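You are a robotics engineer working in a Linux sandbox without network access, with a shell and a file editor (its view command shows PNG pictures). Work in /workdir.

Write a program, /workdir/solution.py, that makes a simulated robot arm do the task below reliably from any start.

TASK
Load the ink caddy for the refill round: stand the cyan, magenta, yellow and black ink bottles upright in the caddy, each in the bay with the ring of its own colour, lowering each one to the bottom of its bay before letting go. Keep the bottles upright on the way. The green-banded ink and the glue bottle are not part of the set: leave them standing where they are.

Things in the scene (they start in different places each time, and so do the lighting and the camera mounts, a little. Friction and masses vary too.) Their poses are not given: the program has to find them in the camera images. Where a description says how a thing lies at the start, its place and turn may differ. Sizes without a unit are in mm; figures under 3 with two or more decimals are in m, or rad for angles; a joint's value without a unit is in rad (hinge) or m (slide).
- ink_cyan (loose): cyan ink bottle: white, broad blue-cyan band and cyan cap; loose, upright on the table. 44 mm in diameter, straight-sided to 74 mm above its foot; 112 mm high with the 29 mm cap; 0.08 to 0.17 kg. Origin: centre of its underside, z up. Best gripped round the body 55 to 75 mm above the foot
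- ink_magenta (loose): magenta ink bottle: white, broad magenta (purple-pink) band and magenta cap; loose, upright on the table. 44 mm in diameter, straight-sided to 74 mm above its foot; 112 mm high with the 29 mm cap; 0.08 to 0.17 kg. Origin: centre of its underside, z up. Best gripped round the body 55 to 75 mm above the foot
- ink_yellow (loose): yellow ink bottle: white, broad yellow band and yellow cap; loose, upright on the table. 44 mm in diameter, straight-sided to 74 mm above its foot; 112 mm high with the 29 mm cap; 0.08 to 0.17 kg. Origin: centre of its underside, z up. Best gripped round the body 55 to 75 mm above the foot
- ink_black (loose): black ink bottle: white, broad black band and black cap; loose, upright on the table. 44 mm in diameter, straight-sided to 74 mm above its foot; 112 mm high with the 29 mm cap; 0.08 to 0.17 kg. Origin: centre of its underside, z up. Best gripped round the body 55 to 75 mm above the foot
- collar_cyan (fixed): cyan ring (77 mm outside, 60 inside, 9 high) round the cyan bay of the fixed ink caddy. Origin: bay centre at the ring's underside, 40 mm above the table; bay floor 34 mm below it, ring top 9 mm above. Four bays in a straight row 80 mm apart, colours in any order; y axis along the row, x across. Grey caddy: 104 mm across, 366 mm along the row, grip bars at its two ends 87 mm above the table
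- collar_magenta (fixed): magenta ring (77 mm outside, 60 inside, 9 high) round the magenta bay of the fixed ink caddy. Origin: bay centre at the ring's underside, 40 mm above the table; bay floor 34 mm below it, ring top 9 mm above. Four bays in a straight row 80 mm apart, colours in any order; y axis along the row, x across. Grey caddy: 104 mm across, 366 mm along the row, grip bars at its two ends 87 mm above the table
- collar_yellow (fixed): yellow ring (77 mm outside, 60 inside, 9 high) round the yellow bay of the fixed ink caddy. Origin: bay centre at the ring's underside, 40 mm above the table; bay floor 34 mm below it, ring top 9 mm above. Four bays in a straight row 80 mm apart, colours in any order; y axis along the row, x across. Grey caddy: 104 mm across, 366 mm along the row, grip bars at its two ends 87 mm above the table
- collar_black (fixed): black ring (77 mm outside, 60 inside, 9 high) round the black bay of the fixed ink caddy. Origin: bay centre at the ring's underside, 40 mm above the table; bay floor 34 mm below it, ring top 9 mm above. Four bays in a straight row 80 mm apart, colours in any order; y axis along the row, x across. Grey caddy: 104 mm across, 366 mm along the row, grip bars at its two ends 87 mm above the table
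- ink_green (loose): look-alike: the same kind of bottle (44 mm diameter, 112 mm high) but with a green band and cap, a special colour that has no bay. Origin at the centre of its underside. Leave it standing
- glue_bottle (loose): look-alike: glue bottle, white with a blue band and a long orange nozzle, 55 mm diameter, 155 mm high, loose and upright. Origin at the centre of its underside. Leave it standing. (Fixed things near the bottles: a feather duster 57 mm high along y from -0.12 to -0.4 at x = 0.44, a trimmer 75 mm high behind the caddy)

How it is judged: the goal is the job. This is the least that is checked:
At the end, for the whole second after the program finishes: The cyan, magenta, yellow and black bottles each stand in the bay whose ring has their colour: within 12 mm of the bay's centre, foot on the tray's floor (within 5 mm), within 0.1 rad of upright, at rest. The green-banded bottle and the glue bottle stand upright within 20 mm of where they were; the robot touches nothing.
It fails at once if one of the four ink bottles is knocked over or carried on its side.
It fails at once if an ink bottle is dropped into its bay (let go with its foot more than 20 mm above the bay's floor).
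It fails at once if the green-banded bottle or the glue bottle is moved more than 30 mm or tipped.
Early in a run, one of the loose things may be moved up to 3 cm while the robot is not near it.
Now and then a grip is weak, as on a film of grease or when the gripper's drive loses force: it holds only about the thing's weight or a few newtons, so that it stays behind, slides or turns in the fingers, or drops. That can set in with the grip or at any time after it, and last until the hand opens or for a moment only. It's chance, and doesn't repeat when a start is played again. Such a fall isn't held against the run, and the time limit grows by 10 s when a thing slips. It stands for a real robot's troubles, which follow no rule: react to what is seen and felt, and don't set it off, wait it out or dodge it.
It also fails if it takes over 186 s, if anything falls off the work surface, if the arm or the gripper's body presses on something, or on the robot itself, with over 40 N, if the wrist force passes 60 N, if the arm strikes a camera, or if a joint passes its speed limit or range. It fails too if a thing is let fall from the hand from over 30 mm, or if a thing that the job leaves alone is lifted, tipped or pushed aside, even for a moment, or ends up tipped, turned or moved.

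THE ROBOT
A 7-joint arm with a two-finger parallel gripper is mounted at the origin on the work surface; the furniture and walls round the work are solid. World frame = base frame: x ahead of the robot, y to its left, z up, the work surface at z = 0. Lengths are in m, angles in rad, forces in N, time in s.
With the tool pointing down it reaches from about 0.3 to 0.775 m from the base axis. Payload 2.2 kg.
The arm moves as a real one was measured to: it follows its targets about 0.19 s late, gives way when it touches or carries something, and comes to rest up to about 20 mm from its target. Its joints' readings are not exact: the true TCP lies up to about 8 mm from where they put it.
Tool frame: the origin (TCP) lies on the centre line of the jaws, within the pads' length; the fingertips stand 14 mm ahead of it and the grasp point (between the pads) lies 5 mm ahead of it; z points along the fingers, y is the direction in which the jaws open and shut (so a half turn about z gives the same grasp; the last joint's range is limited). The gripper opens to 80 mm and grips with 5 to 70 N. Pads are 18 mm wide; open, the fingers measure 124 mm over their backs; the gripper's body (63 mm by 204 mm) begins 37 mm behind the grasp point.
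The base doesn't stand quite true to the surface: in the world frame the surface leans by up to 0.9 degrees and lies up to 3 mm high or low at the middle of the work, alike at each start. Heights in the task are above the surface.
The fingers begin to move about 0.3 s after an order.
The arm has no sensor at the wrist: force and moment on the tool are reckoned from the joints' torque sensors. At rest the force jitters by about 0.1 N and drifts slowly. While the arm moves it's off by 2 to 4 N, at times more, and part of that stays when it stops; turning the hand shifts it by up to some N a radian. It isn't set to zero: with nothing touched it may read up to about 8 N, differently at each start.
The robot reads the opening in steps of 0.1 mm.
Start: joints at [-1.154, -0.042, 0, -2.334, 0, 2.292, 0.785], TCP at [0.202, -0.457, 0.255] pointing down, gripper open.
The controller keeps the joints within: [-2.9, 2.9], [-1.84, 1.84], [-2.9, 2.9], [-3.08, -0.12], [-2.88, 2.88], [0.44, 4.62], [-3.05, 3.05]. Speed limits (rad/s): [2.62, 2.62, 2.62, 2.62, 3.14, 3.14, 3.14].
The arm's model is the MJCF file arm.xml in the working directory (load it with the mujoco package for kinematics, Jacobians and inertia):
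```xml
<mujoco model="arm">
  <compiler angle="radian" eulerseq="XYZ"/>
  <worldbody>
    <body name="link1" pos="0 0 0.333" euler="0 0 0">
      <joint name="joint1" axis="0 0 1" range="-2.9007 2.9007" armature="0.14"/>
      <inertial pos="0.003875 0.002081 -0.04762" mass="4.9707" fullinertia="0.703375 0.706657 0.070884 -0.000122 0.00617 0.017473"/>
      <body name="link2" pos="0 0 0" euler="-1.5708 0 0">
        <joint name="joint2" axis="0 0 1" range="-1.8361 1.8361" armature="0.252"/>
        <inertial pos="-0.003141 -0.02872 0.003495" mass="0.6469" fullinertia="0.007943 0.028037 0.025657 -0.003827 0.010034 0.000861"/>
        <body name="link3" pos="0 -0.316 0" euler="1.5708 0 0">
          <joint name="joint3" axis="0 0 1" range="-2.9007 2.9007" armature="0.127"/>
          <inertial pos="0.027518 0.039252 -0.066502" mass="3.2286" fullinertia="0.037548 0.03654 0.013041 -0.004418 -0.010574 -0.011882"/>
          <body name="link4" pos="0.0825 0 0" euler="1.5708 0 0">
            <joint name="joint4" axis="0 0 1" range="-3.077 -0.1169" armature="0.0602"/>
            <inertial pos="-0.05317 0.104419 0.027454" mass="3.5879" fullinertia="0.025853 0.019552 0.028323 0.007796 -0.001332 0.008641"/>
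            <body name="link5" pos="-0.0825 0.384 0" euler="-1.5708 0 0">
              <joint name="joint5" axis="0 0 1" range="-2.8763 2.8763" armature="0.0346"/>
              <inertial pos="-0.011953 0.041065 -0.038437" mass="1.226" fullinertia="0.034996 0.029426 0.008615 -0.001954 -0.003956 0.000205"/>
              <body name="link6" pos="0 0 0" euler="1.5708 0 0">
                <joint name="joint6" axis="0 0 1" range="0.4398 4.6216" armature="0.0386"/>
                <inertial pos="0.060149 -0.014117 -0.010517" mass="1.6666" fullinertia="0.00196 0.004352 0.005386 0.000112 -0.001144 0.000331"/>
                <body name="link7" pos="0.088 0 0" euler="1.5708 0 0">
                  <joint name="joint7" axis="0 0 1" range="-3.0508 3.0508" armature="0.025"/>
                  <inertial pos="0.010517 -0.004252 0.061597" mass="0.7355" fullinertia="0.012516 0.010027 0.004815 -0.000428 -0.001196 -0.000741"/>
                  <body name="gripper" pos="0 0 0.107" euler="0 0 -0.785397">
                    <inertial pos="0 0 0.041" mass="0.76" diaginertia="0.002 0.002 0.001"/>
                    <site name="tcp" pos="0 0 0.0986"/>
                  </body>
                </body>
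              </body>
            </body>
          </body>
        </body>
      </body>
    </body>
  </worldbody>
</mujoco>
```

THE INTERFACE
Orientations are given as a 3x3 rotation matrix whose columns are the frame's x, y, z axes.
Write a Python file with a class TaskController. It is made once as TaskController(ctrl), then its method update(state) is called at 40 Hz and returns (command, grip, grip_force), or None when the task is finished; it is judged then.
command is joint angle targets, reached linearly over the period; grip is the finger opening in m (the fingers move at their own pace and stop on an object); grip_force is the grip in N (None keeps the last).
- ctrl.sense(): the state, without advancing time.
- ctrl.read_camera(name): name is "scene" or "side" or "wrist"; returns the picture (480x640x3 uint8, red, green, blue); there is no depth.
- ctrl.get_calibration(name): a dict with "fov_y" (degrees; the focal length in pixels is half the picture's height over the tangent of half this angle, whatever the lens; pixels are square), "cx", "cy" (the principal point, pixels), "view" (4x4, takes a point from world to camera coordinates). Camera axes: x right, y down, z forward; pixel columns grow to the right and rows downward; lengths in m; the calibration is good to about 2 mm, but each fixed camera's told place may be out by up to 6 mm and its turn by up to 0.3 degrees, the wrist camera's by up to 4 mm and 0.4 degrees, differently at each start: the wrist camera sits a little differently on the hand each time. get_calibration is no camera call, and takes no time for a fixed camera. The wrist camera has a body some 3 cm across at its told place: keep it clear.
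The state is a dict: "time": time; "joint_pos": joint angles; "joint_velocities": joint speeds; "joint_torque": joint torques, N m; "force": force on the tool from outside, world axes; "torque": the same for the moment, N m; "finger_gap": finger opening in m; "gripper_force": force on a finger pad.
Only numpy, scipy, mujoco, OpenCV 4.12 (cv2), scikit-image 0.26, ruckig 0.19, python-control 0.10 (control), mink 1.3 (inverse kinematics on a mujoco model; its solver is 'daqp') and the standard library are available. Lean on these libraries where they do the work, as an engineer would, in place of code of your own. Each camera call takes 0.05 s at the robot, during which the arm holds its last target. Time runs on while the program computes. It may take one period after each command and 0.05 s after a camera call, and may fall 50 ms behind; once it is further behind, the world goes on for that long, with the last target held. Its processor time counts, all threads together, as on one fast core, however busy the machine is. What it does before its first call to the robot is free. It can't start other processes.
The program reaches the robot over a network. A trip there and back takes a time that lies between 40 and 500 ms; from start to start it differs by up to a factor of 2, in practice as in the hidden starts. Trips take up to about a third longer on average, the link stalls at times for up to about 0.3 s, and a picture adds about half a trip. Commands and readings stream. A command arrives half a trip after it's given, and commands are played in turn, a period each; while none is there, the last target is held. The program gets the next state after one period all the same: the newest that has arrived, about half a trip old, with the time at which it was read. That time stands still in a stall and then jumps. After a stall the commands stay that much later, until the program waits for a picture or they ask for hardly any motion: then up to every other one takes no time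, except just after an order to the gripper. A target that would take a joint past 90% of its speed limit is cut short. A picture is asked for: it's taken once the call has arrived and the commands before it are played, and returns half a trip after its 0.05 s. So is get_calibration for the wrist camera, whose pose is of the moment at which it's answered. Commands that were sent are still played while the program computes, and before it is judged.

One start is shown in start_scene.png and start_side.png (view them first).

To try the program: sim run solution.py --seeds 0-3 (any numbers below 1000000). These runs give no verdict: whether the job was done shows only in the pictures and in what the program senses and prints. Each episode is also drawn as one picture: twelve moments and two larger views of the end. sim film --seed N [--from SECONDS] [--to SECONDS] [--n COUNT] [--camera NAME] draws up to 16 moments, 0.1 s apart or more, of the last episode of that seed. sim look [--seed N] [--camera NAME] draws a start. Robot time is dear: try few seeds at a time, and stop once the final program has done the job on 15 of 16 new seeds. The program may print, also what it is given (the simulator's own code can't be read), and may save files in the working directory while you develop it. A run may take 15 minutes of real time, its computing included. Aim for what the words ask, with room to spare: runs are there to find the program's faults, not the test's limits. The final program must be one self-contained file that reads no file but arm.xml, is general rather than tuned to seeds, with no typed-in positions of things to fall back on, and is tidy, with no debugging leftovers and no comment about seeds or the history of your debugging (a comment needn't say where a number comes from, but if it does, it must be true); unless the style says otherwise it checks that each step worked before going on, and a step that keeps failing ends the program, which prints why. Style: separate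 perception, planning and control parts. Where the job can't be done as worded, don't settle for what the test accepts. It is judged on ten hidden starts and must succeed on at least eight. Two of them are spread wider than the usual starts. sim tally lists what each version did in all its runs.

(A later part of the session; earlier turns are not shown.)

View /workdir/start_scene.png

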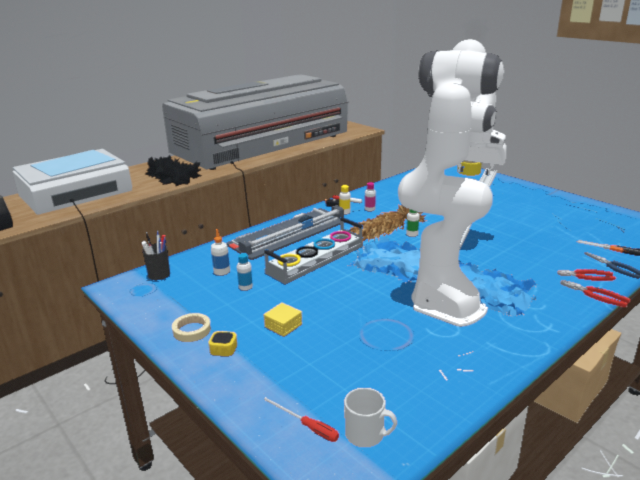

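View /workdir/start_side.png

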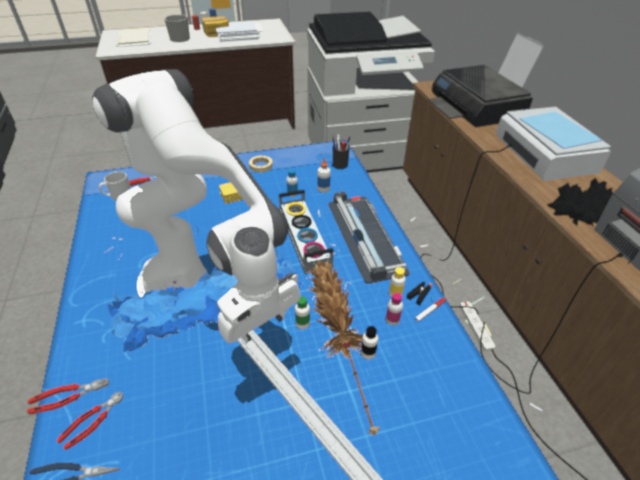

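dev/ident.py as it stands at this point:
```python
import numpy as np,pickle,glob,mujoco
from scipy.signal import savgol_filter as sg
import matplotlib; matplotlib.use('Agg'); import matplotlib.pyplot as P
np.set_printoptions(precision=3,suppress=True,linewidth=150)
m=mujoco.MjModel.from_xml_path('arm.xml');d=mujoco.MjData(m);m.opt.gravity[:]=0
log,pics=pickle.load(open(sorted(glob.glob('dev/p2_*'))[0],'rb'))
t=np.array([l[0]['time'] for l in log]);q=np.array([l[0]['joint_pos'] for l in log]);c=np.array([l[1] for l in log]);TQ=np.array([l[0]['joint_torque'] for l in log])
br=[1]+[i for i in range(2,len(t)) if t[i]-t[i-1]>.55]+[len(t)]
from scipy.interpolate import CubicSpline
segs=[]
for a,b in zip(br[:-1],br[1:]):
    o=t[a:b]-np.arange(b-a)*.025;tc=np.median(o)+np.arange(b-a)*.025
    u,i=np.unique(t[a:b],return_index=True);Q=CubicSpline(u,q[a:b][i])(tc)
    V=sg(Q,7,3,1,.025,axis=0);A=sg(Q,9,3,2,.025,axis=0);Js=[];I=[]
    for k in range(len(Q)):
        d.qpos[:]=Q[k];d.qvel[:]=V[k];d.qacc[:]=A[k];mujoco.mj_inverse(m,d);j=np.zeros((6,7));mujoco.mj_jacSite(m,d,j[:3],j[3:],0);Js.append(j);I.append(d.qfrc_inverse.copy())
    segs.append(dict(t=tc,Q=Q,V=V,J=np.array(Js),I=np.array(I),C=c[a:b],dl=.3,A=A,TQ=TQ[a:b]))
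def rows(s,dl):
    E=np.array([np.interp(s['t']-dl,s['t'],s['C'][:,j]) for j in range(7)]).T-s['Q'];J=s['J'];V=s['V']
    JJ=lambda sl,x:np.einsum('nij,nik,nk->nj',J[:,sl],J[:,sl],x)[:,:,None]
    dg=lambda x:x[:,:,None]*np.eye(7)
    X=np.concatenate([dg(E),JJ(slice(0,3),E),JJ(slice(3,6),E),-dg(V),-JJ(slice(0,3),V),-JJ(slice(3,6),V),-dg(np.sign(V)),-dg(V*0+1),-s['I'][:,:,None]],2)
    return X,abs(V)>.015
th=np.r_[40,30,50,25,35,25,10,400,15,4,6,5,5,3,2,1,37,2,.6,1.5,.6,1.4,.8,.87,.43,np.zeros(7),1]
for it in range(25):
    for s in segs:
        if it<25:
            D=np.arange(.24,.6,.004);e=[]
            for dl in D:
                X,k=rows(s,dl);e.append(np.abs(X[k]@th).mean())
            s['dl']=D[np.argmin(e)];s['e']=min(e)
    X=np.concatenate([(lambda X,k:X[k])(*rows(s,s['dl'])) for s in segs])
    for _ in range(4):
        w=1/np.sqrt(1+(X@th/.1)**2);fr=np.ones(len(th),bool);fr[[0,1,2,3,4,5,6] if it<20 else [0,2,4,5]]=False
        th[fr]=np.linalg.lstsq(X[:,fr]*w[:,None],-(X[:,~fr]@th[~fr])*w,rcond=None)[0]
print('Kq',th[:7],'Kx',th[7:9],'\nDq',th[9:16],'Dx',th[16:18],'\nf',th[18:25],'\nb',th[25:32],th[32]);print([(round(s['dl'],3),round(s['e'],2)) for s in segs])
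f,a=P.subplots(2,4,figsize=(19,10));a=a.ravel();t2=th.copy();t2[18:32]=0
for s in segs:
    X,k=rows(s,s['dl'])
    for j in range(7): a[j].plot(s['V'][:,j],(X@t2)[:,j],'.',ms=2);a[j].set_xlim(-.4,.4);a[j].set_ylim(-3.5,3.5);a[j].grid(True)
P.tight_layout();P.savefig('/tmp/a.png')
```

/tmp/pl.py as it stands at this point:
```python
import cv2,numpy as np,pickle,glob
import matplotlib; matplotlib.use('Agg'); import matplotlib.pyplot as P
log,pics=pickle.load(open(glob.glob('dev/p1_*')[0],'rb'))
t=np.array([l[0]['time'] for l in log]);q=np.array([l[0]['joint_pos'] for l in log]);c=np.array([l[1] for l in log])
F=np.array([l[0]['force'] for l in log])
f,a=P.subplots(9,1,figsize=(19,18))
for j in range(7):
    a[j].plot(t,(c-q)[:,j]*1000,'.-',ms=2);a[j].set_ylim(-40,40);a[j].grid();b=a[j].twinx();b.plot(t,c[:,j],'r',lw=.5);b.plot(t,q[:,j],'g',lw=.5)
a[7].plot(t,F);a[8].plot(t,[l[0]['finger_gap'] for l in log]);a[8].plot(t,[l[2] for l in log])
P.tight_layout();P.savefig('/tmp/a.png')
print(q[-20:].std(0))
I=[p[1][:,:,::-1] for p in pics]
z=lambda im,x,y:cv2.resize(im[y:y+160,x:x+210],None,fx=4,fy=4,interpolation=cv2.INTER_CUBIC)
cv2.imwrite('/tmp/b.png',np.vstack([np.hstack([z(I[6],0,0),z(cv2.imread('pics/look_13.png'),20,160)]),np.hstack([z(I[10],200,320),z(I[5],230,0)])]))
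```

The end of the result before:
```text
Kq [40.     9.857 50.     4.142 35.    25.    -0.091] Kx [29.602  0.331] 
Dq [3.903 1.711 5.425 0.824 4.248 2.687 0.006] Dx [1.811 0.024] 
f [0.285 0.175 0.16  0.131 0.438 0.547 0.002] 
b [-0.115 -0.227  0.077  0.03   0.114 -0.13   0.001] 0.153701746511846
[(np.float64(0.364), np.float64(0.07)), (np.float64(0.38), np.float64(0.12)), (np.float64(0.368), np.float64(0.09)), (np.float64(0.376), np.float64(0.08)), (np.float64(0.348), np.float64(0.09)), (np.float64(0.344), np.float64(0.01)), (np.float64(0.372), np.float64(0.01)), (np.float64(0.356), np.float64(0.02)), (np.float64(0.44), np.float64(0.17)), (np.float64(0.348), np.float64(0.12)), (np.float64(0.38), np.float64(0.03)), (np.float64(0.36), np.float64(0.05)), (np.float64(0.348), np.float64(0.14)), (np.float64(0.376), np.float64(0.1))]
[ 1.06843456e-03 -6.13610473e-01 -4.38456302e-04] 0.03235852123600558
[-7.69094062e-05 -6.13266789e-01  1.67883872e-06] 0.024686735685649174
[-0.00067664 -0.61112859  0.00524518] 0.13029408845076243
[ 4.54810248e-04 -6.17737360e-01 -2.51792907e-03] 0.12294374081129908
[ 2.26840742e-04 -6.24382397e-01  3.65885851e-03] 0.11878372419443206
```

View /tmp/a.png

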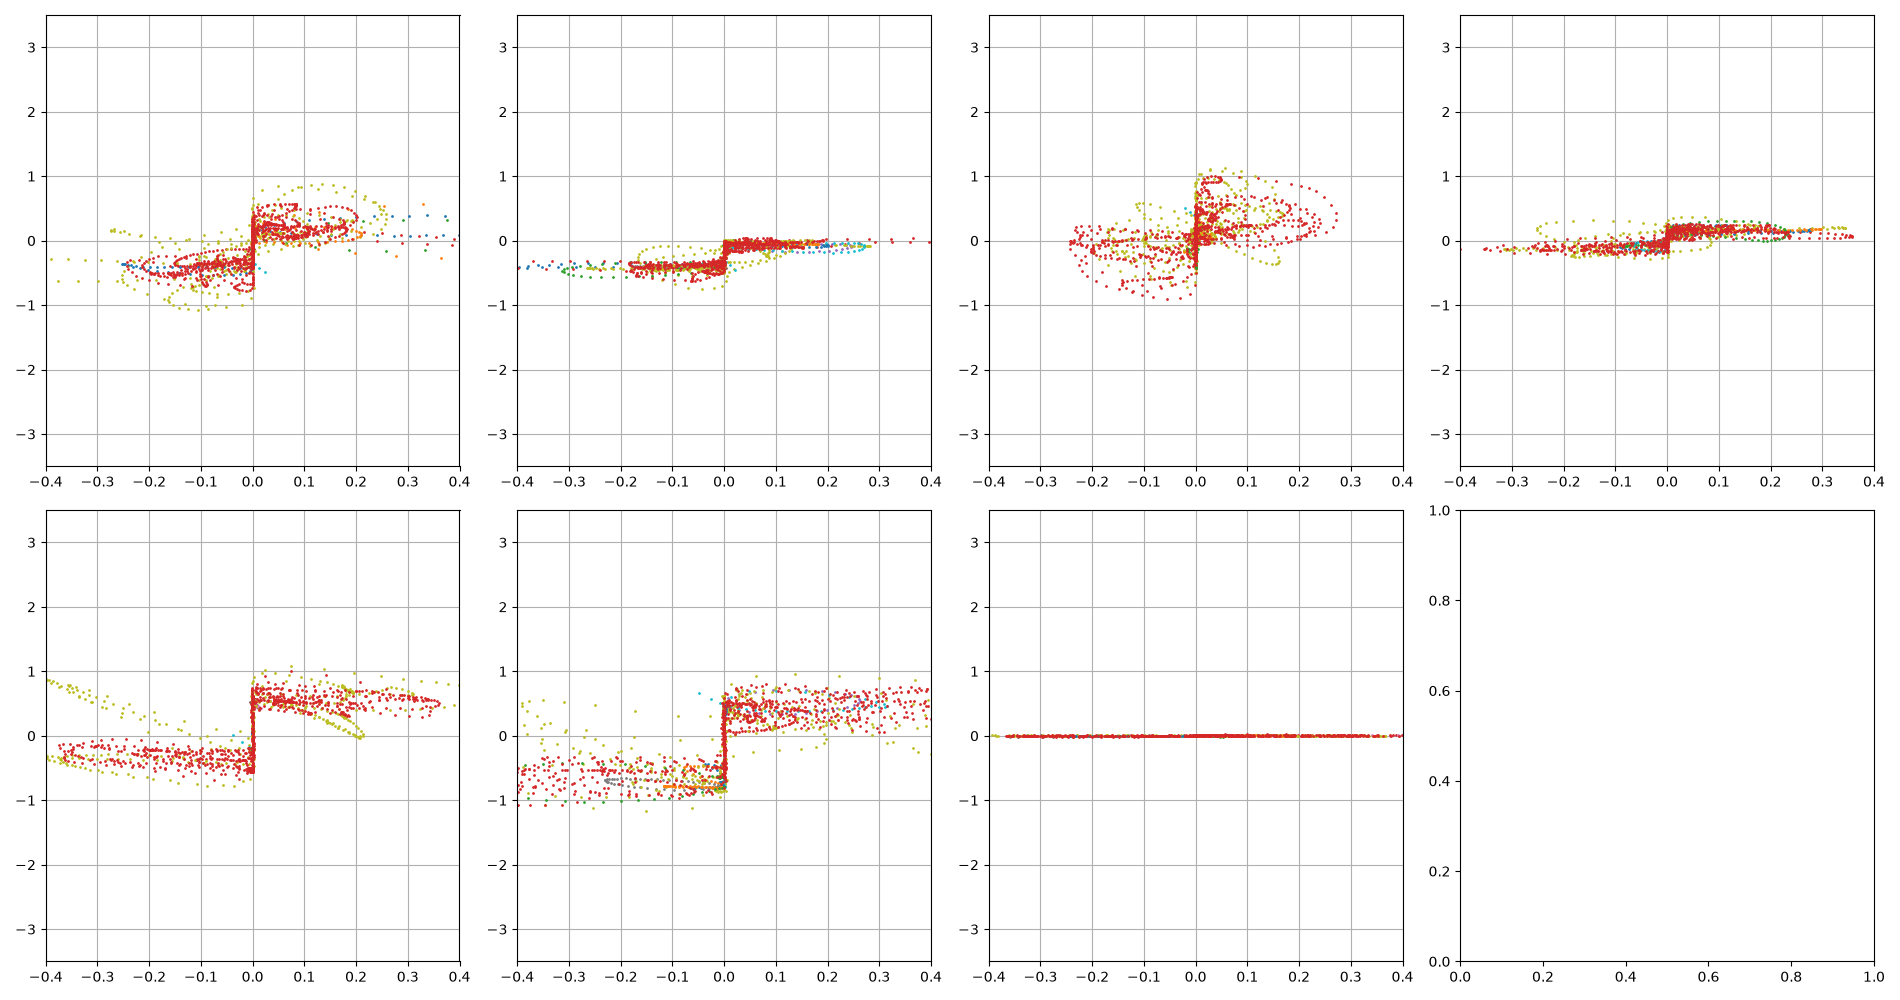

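```bash
cd /workdir; python3 - <<'E'
s=open('dev/ident.py').read()
s=s.replace("    segs.append(dict(t=tc,Q=Q,V=V,J=np.array(Js),I=np.array(I),C=c[a:b],dl=.3,A=A,TQ=TQ[a:b]))",
"""    for k in range(0,len(Q)-10,40):
        z=slice(k,k+40)
        if (abs(V[z])>.015).sum()>20: segs.append(dict(t=tc[z],T=tc,Q=Q[z],V=V[z],J=np.array(Js)[z],I=np.array(I)[z],C=c[a:b],dl=.3,TQ=TQ[a:b][z]))""")
s=s.replace("-dl,s['t']","-dl,s['T']").replace("[0,1,2,3,4,5,6] if it<20 else [0,2,4,5]","[0,1,2,3,4,5,6,32]").replace("print([(round(s['dl'],3),round(s['e'],2)) for s in segs])","print(np.array([(s['dl'],s['e']) for s in segs]).T)").replace("range(25)","range(NI)")
open('dev/ident.py','w').write("import sys;NI=int(sys.argv[1])\n"+s)
E
python3 dev/ident.py 1; python3 dev/ident.py 15
```

View /tmp/a.png

```text
Kq [40. 30. 50. 25. 35. 25. 10.] Kx [350.477  13.358] 
Dq [4.026 6.377 4.914 5.436 2.843 2.122 0.957] Dx [32.04   1.796] 
f [0.593 1.254 0.518 0.986 0.763 0.834 0.399] 
b [-0.043 -0.664  0.105  0.278  0.141  0.005  0.057] 1.0
[[0.356 0.36  0.368 0.364 0.352 0.38  0.34  0.344 0.276 0.368 0.372 0.376 0.356 0.352 0.424 0.388 0.396 0.376 0.4   0.472 0.46  0.452 0.456 0.468
  0.436 0.436 0.448 0.284 0.256 0.364 0.384 0.344 0.34  0.376 0.384 0.372 0.38  0.38  0.38  0.372 0.388 0.392 0.388 0.384 0.356 0.356 0.392 0.368
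  0.376 0.388 0.388 0.384 0.384 0.38  0.38 ]
 [0.516 0.454 0.409 0.958 0.715 1.037 0.633 0.564 0.363 0.686 0.063 0.035 0.571 0.438 0.174 0.524 0.428 0.496 0.987 0.249 0.332 0.481 0.47  0.327
  0.408 0.605 0.662 0.244 0.887 0.521 0.662 0.597 0.648 0.431 0.553 0.185 0.546 0.511 0.348 0.678 0.53  0.328 0.466 0.494 0.472 0.473 0.115 0.319
  0.461 0.459 0.228 0.546 0.18  0.351 0.612]]
Kq [40. 30. 50. 25. 35. 25. 10.] Kx [310.816  12.828] 
Dq [3.937 5.557 4.59  5.391 3.242 2.195 0.957] Dx [30.297  1.699] 
f [0.642 0.909 0.532 0.74  0.738 0.831 0.401] 
b [-0.049 -1.452  0.138  0.53   0.168  0.001  0.054] 1.0
[[0.344 0.352 0.364 0.368 0.344 0.384 0.364 0.372 0.328 0.376 0.372 0.38  0.356 0.356 0.4   0.376 0.38  0.38  0.404 0.46  0.452 0.452 0.452 0.452
  0.428 0.432 0.444 0.328 0.356 0.352 0.38  0.332 0.332 0.344 0.356 0.356 0.376 0.372 0.372 0.38  0.384 0.38  0.384 0.38  0.364 0.356 0.376 0.368
  0.376 0.38  0.38  0.38  0.384 0.376 0.384]
 [0.198 0.153 0.222 0.208 0.61  0.217 0.236 0.212 0.118 0.12  0.029 0.028 0.086 0.097 0.108 0.164 0.121 0.13  0.547 0.112 0.097 0.178 0.14  0.121
  0.2   0.162 0.161 0.093 0.307 0.083 0.161 0.114 0.072 0.225 0.257 0.129 0.217 0.222 0.173 0.13  0.177 0.22  0.137 0.121 0.309 0.231 0.048 0.16
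  0.132 0.096 0.133 0.112 0.147 0.139 0.075]]
```

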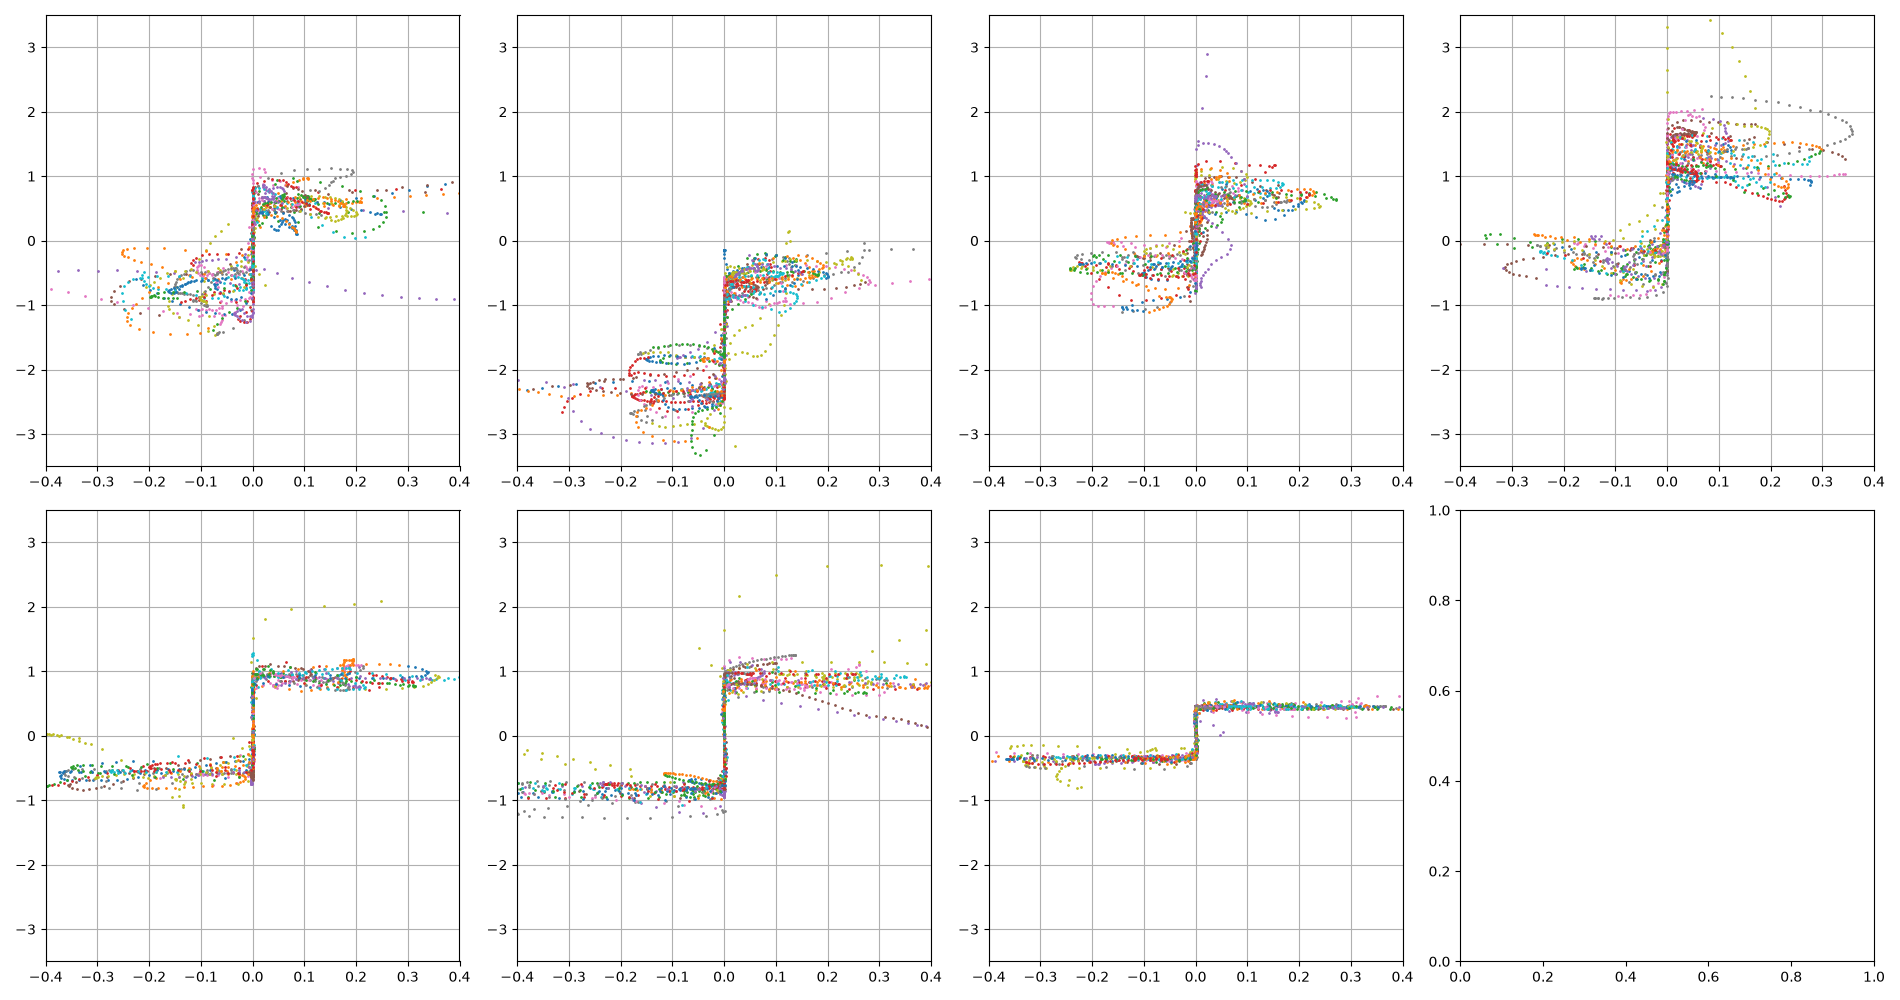

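```bash
cd /workdir; python3 - <<'E'
s=open('dev/ident.py').read()
s=s.replace("[0,1,2,3,4,5,6,32]","list(range(18))+[32]").replace("'dev/p2_*'))[0]","'dev/p2_*'))[int(sys.argv[2])]").replace("np.arange(.24,.6","np.arange(.1,.7")
s=s[:s.index("print('Kq'")]+'''
print('f',th[18:25],'b',th[25:32],np.median([s['dl'] for s in segs]),np.median([s['e'] for s in segs]))
if sys.argv[2]=='0':
  f,a=P.subplots(2,6,figsize=(19,10));t2=th.copy();t2[18:32]=0
  for s in segs:
    X,k=rows(s,s['dl'])
    for j in range(6):
        for r,x in enumerate((s['TQ'][:,j],s['Q'][:,j])): a[r,j].scatter(x[k[:,j]],(X@t2)[k[:,j],j],c=np.where(s['V'][k[:,j],j]>0,'r','b'),s=3);a[r,j].set_ylim(-4,3);a[r,j].grid(True)
  P.tight_layout();P.savefig('/tmp/a.png')
'''
open('dev/ident2.py','w').write(s)
E
for i in 0 1 2 3 4; do python3 dev/ident2.py 6 $i; done
python3 - <<'E'
import cv2,numpy as np,pickle,glob,mujoco
np.set_printoptions(precision=4,suppress=True,linewidth=150)
m=mujoco.MjModel.from_xml_path('arm.xml');d=mujoco.MjData(m)
P=[pickle.load(open(f,'rb'))[1] for f in sorted(glob.glob('dev/p2_*'))]
out=[]
for x in P:
    n,im,c,st=x[0];d.qpos[:]=st['joint_pos'];mujoco.mj_forward(m,d);T=np.eye(4);T[:3,3]=d.site_xpos[0];T[:3,:3]=d.site_xmat[0].reshape(3,3)
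    V=c['view']@T;print(np.linalg.inv(V)[:3].ravel());f=240/np.tan(np.radians(c['fov_y']/2));row=[]
    for sg,x0 in ((-1,80),(1,410)):
        z=cv2.resize(im[345:475,x0:x0+130,::-1],None,fx=3,fy=3,interpolation=cv2.INTER_NEAREST)
        for p in [(.00875,.04,.0136),(-.00875,.04,.0136),(.00875,.04,-.0044),(-.00875,.04,-.0044)]:
            u=V@[p[0],sg*st['finger_gap']/2,p[2],1];u=u[:2]/u[2]*f+[c['cx']-x0+.5,c['cy']-345+.5];cv2.circle(z,tuple((u*3).astype(int)),3,(0,0,255),-1)
        row.append(z)
    out.append(np.vstack(row))
cv2.imwrite('/tmp/b.png',np.hstack(out))
E
```

View /tmp/a.png

View /tmp/b.png

```text
f [0.677 0.973 0.56  0.975 0.759 0.862 0.409] b [-0.084 -1.697  0.13   0.542  0.171  0.016  0.062] 0.3800000000000002 0.17596060037904476
f [0.248 0.615 1.092 1.312 0.    0.525 0.408] b [ 0.248 -1.556  0.409  0.744  0.    -0.525  0.123] 0.4360000000000003 0.12809788641376768
f [ 0.242  0.663  0.666  1.207 -0.     0.523  0.398] b [ 0.242 -1.609 -0.07   0.657  0.    -0.523  0.119] 0.40600000000000025 0.12352209196339299
f [0.117 0.683 0.457 1.127 0.    0.517 0.409] b [ 0.359 -1.629  0.009  0.599  0.    -0.517  0.136] 0.40400000000000025 0.16850470337331236
f [0.175 0.606 0.232 1.296 0.    0.529 0.414] b [ 0.175 -1.558 -0.232  0.734  0.    -0.529  0.143] 0.31800000000000017 0.1278633208920305
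[ 0.0002 -0.9339 -0.3576  0.0771  1.      0.0005 -0.0007  0.0039  0.0008 -0.3576  0.9339 -0.078 ]
[ 0.0002 -0.9339 -0.3576  0.0771  1.      0.0005 -0.0007  0.0039  0.0008 -0.3576  0.9339 -0.078 ]
[ 0.0002 -0.9339 -0.3576  0.0771  1.      0.0005 -0.0007  0.0039  0.0008 -0.3576  0.9339 -0.078 ]
[ 0.0002 -0.9339 -0.3576  0.0771  1.      0.0005 -0.0007  0.0039  0.0008 -0.3576  0.9339 -0.078 ]
[ 0.0002 -0.9339 -0.3576  0.0771  1.      0.0005 -0.0007  0.0039  0.0008 -0.3576  0.9339 -0.078 ]
```

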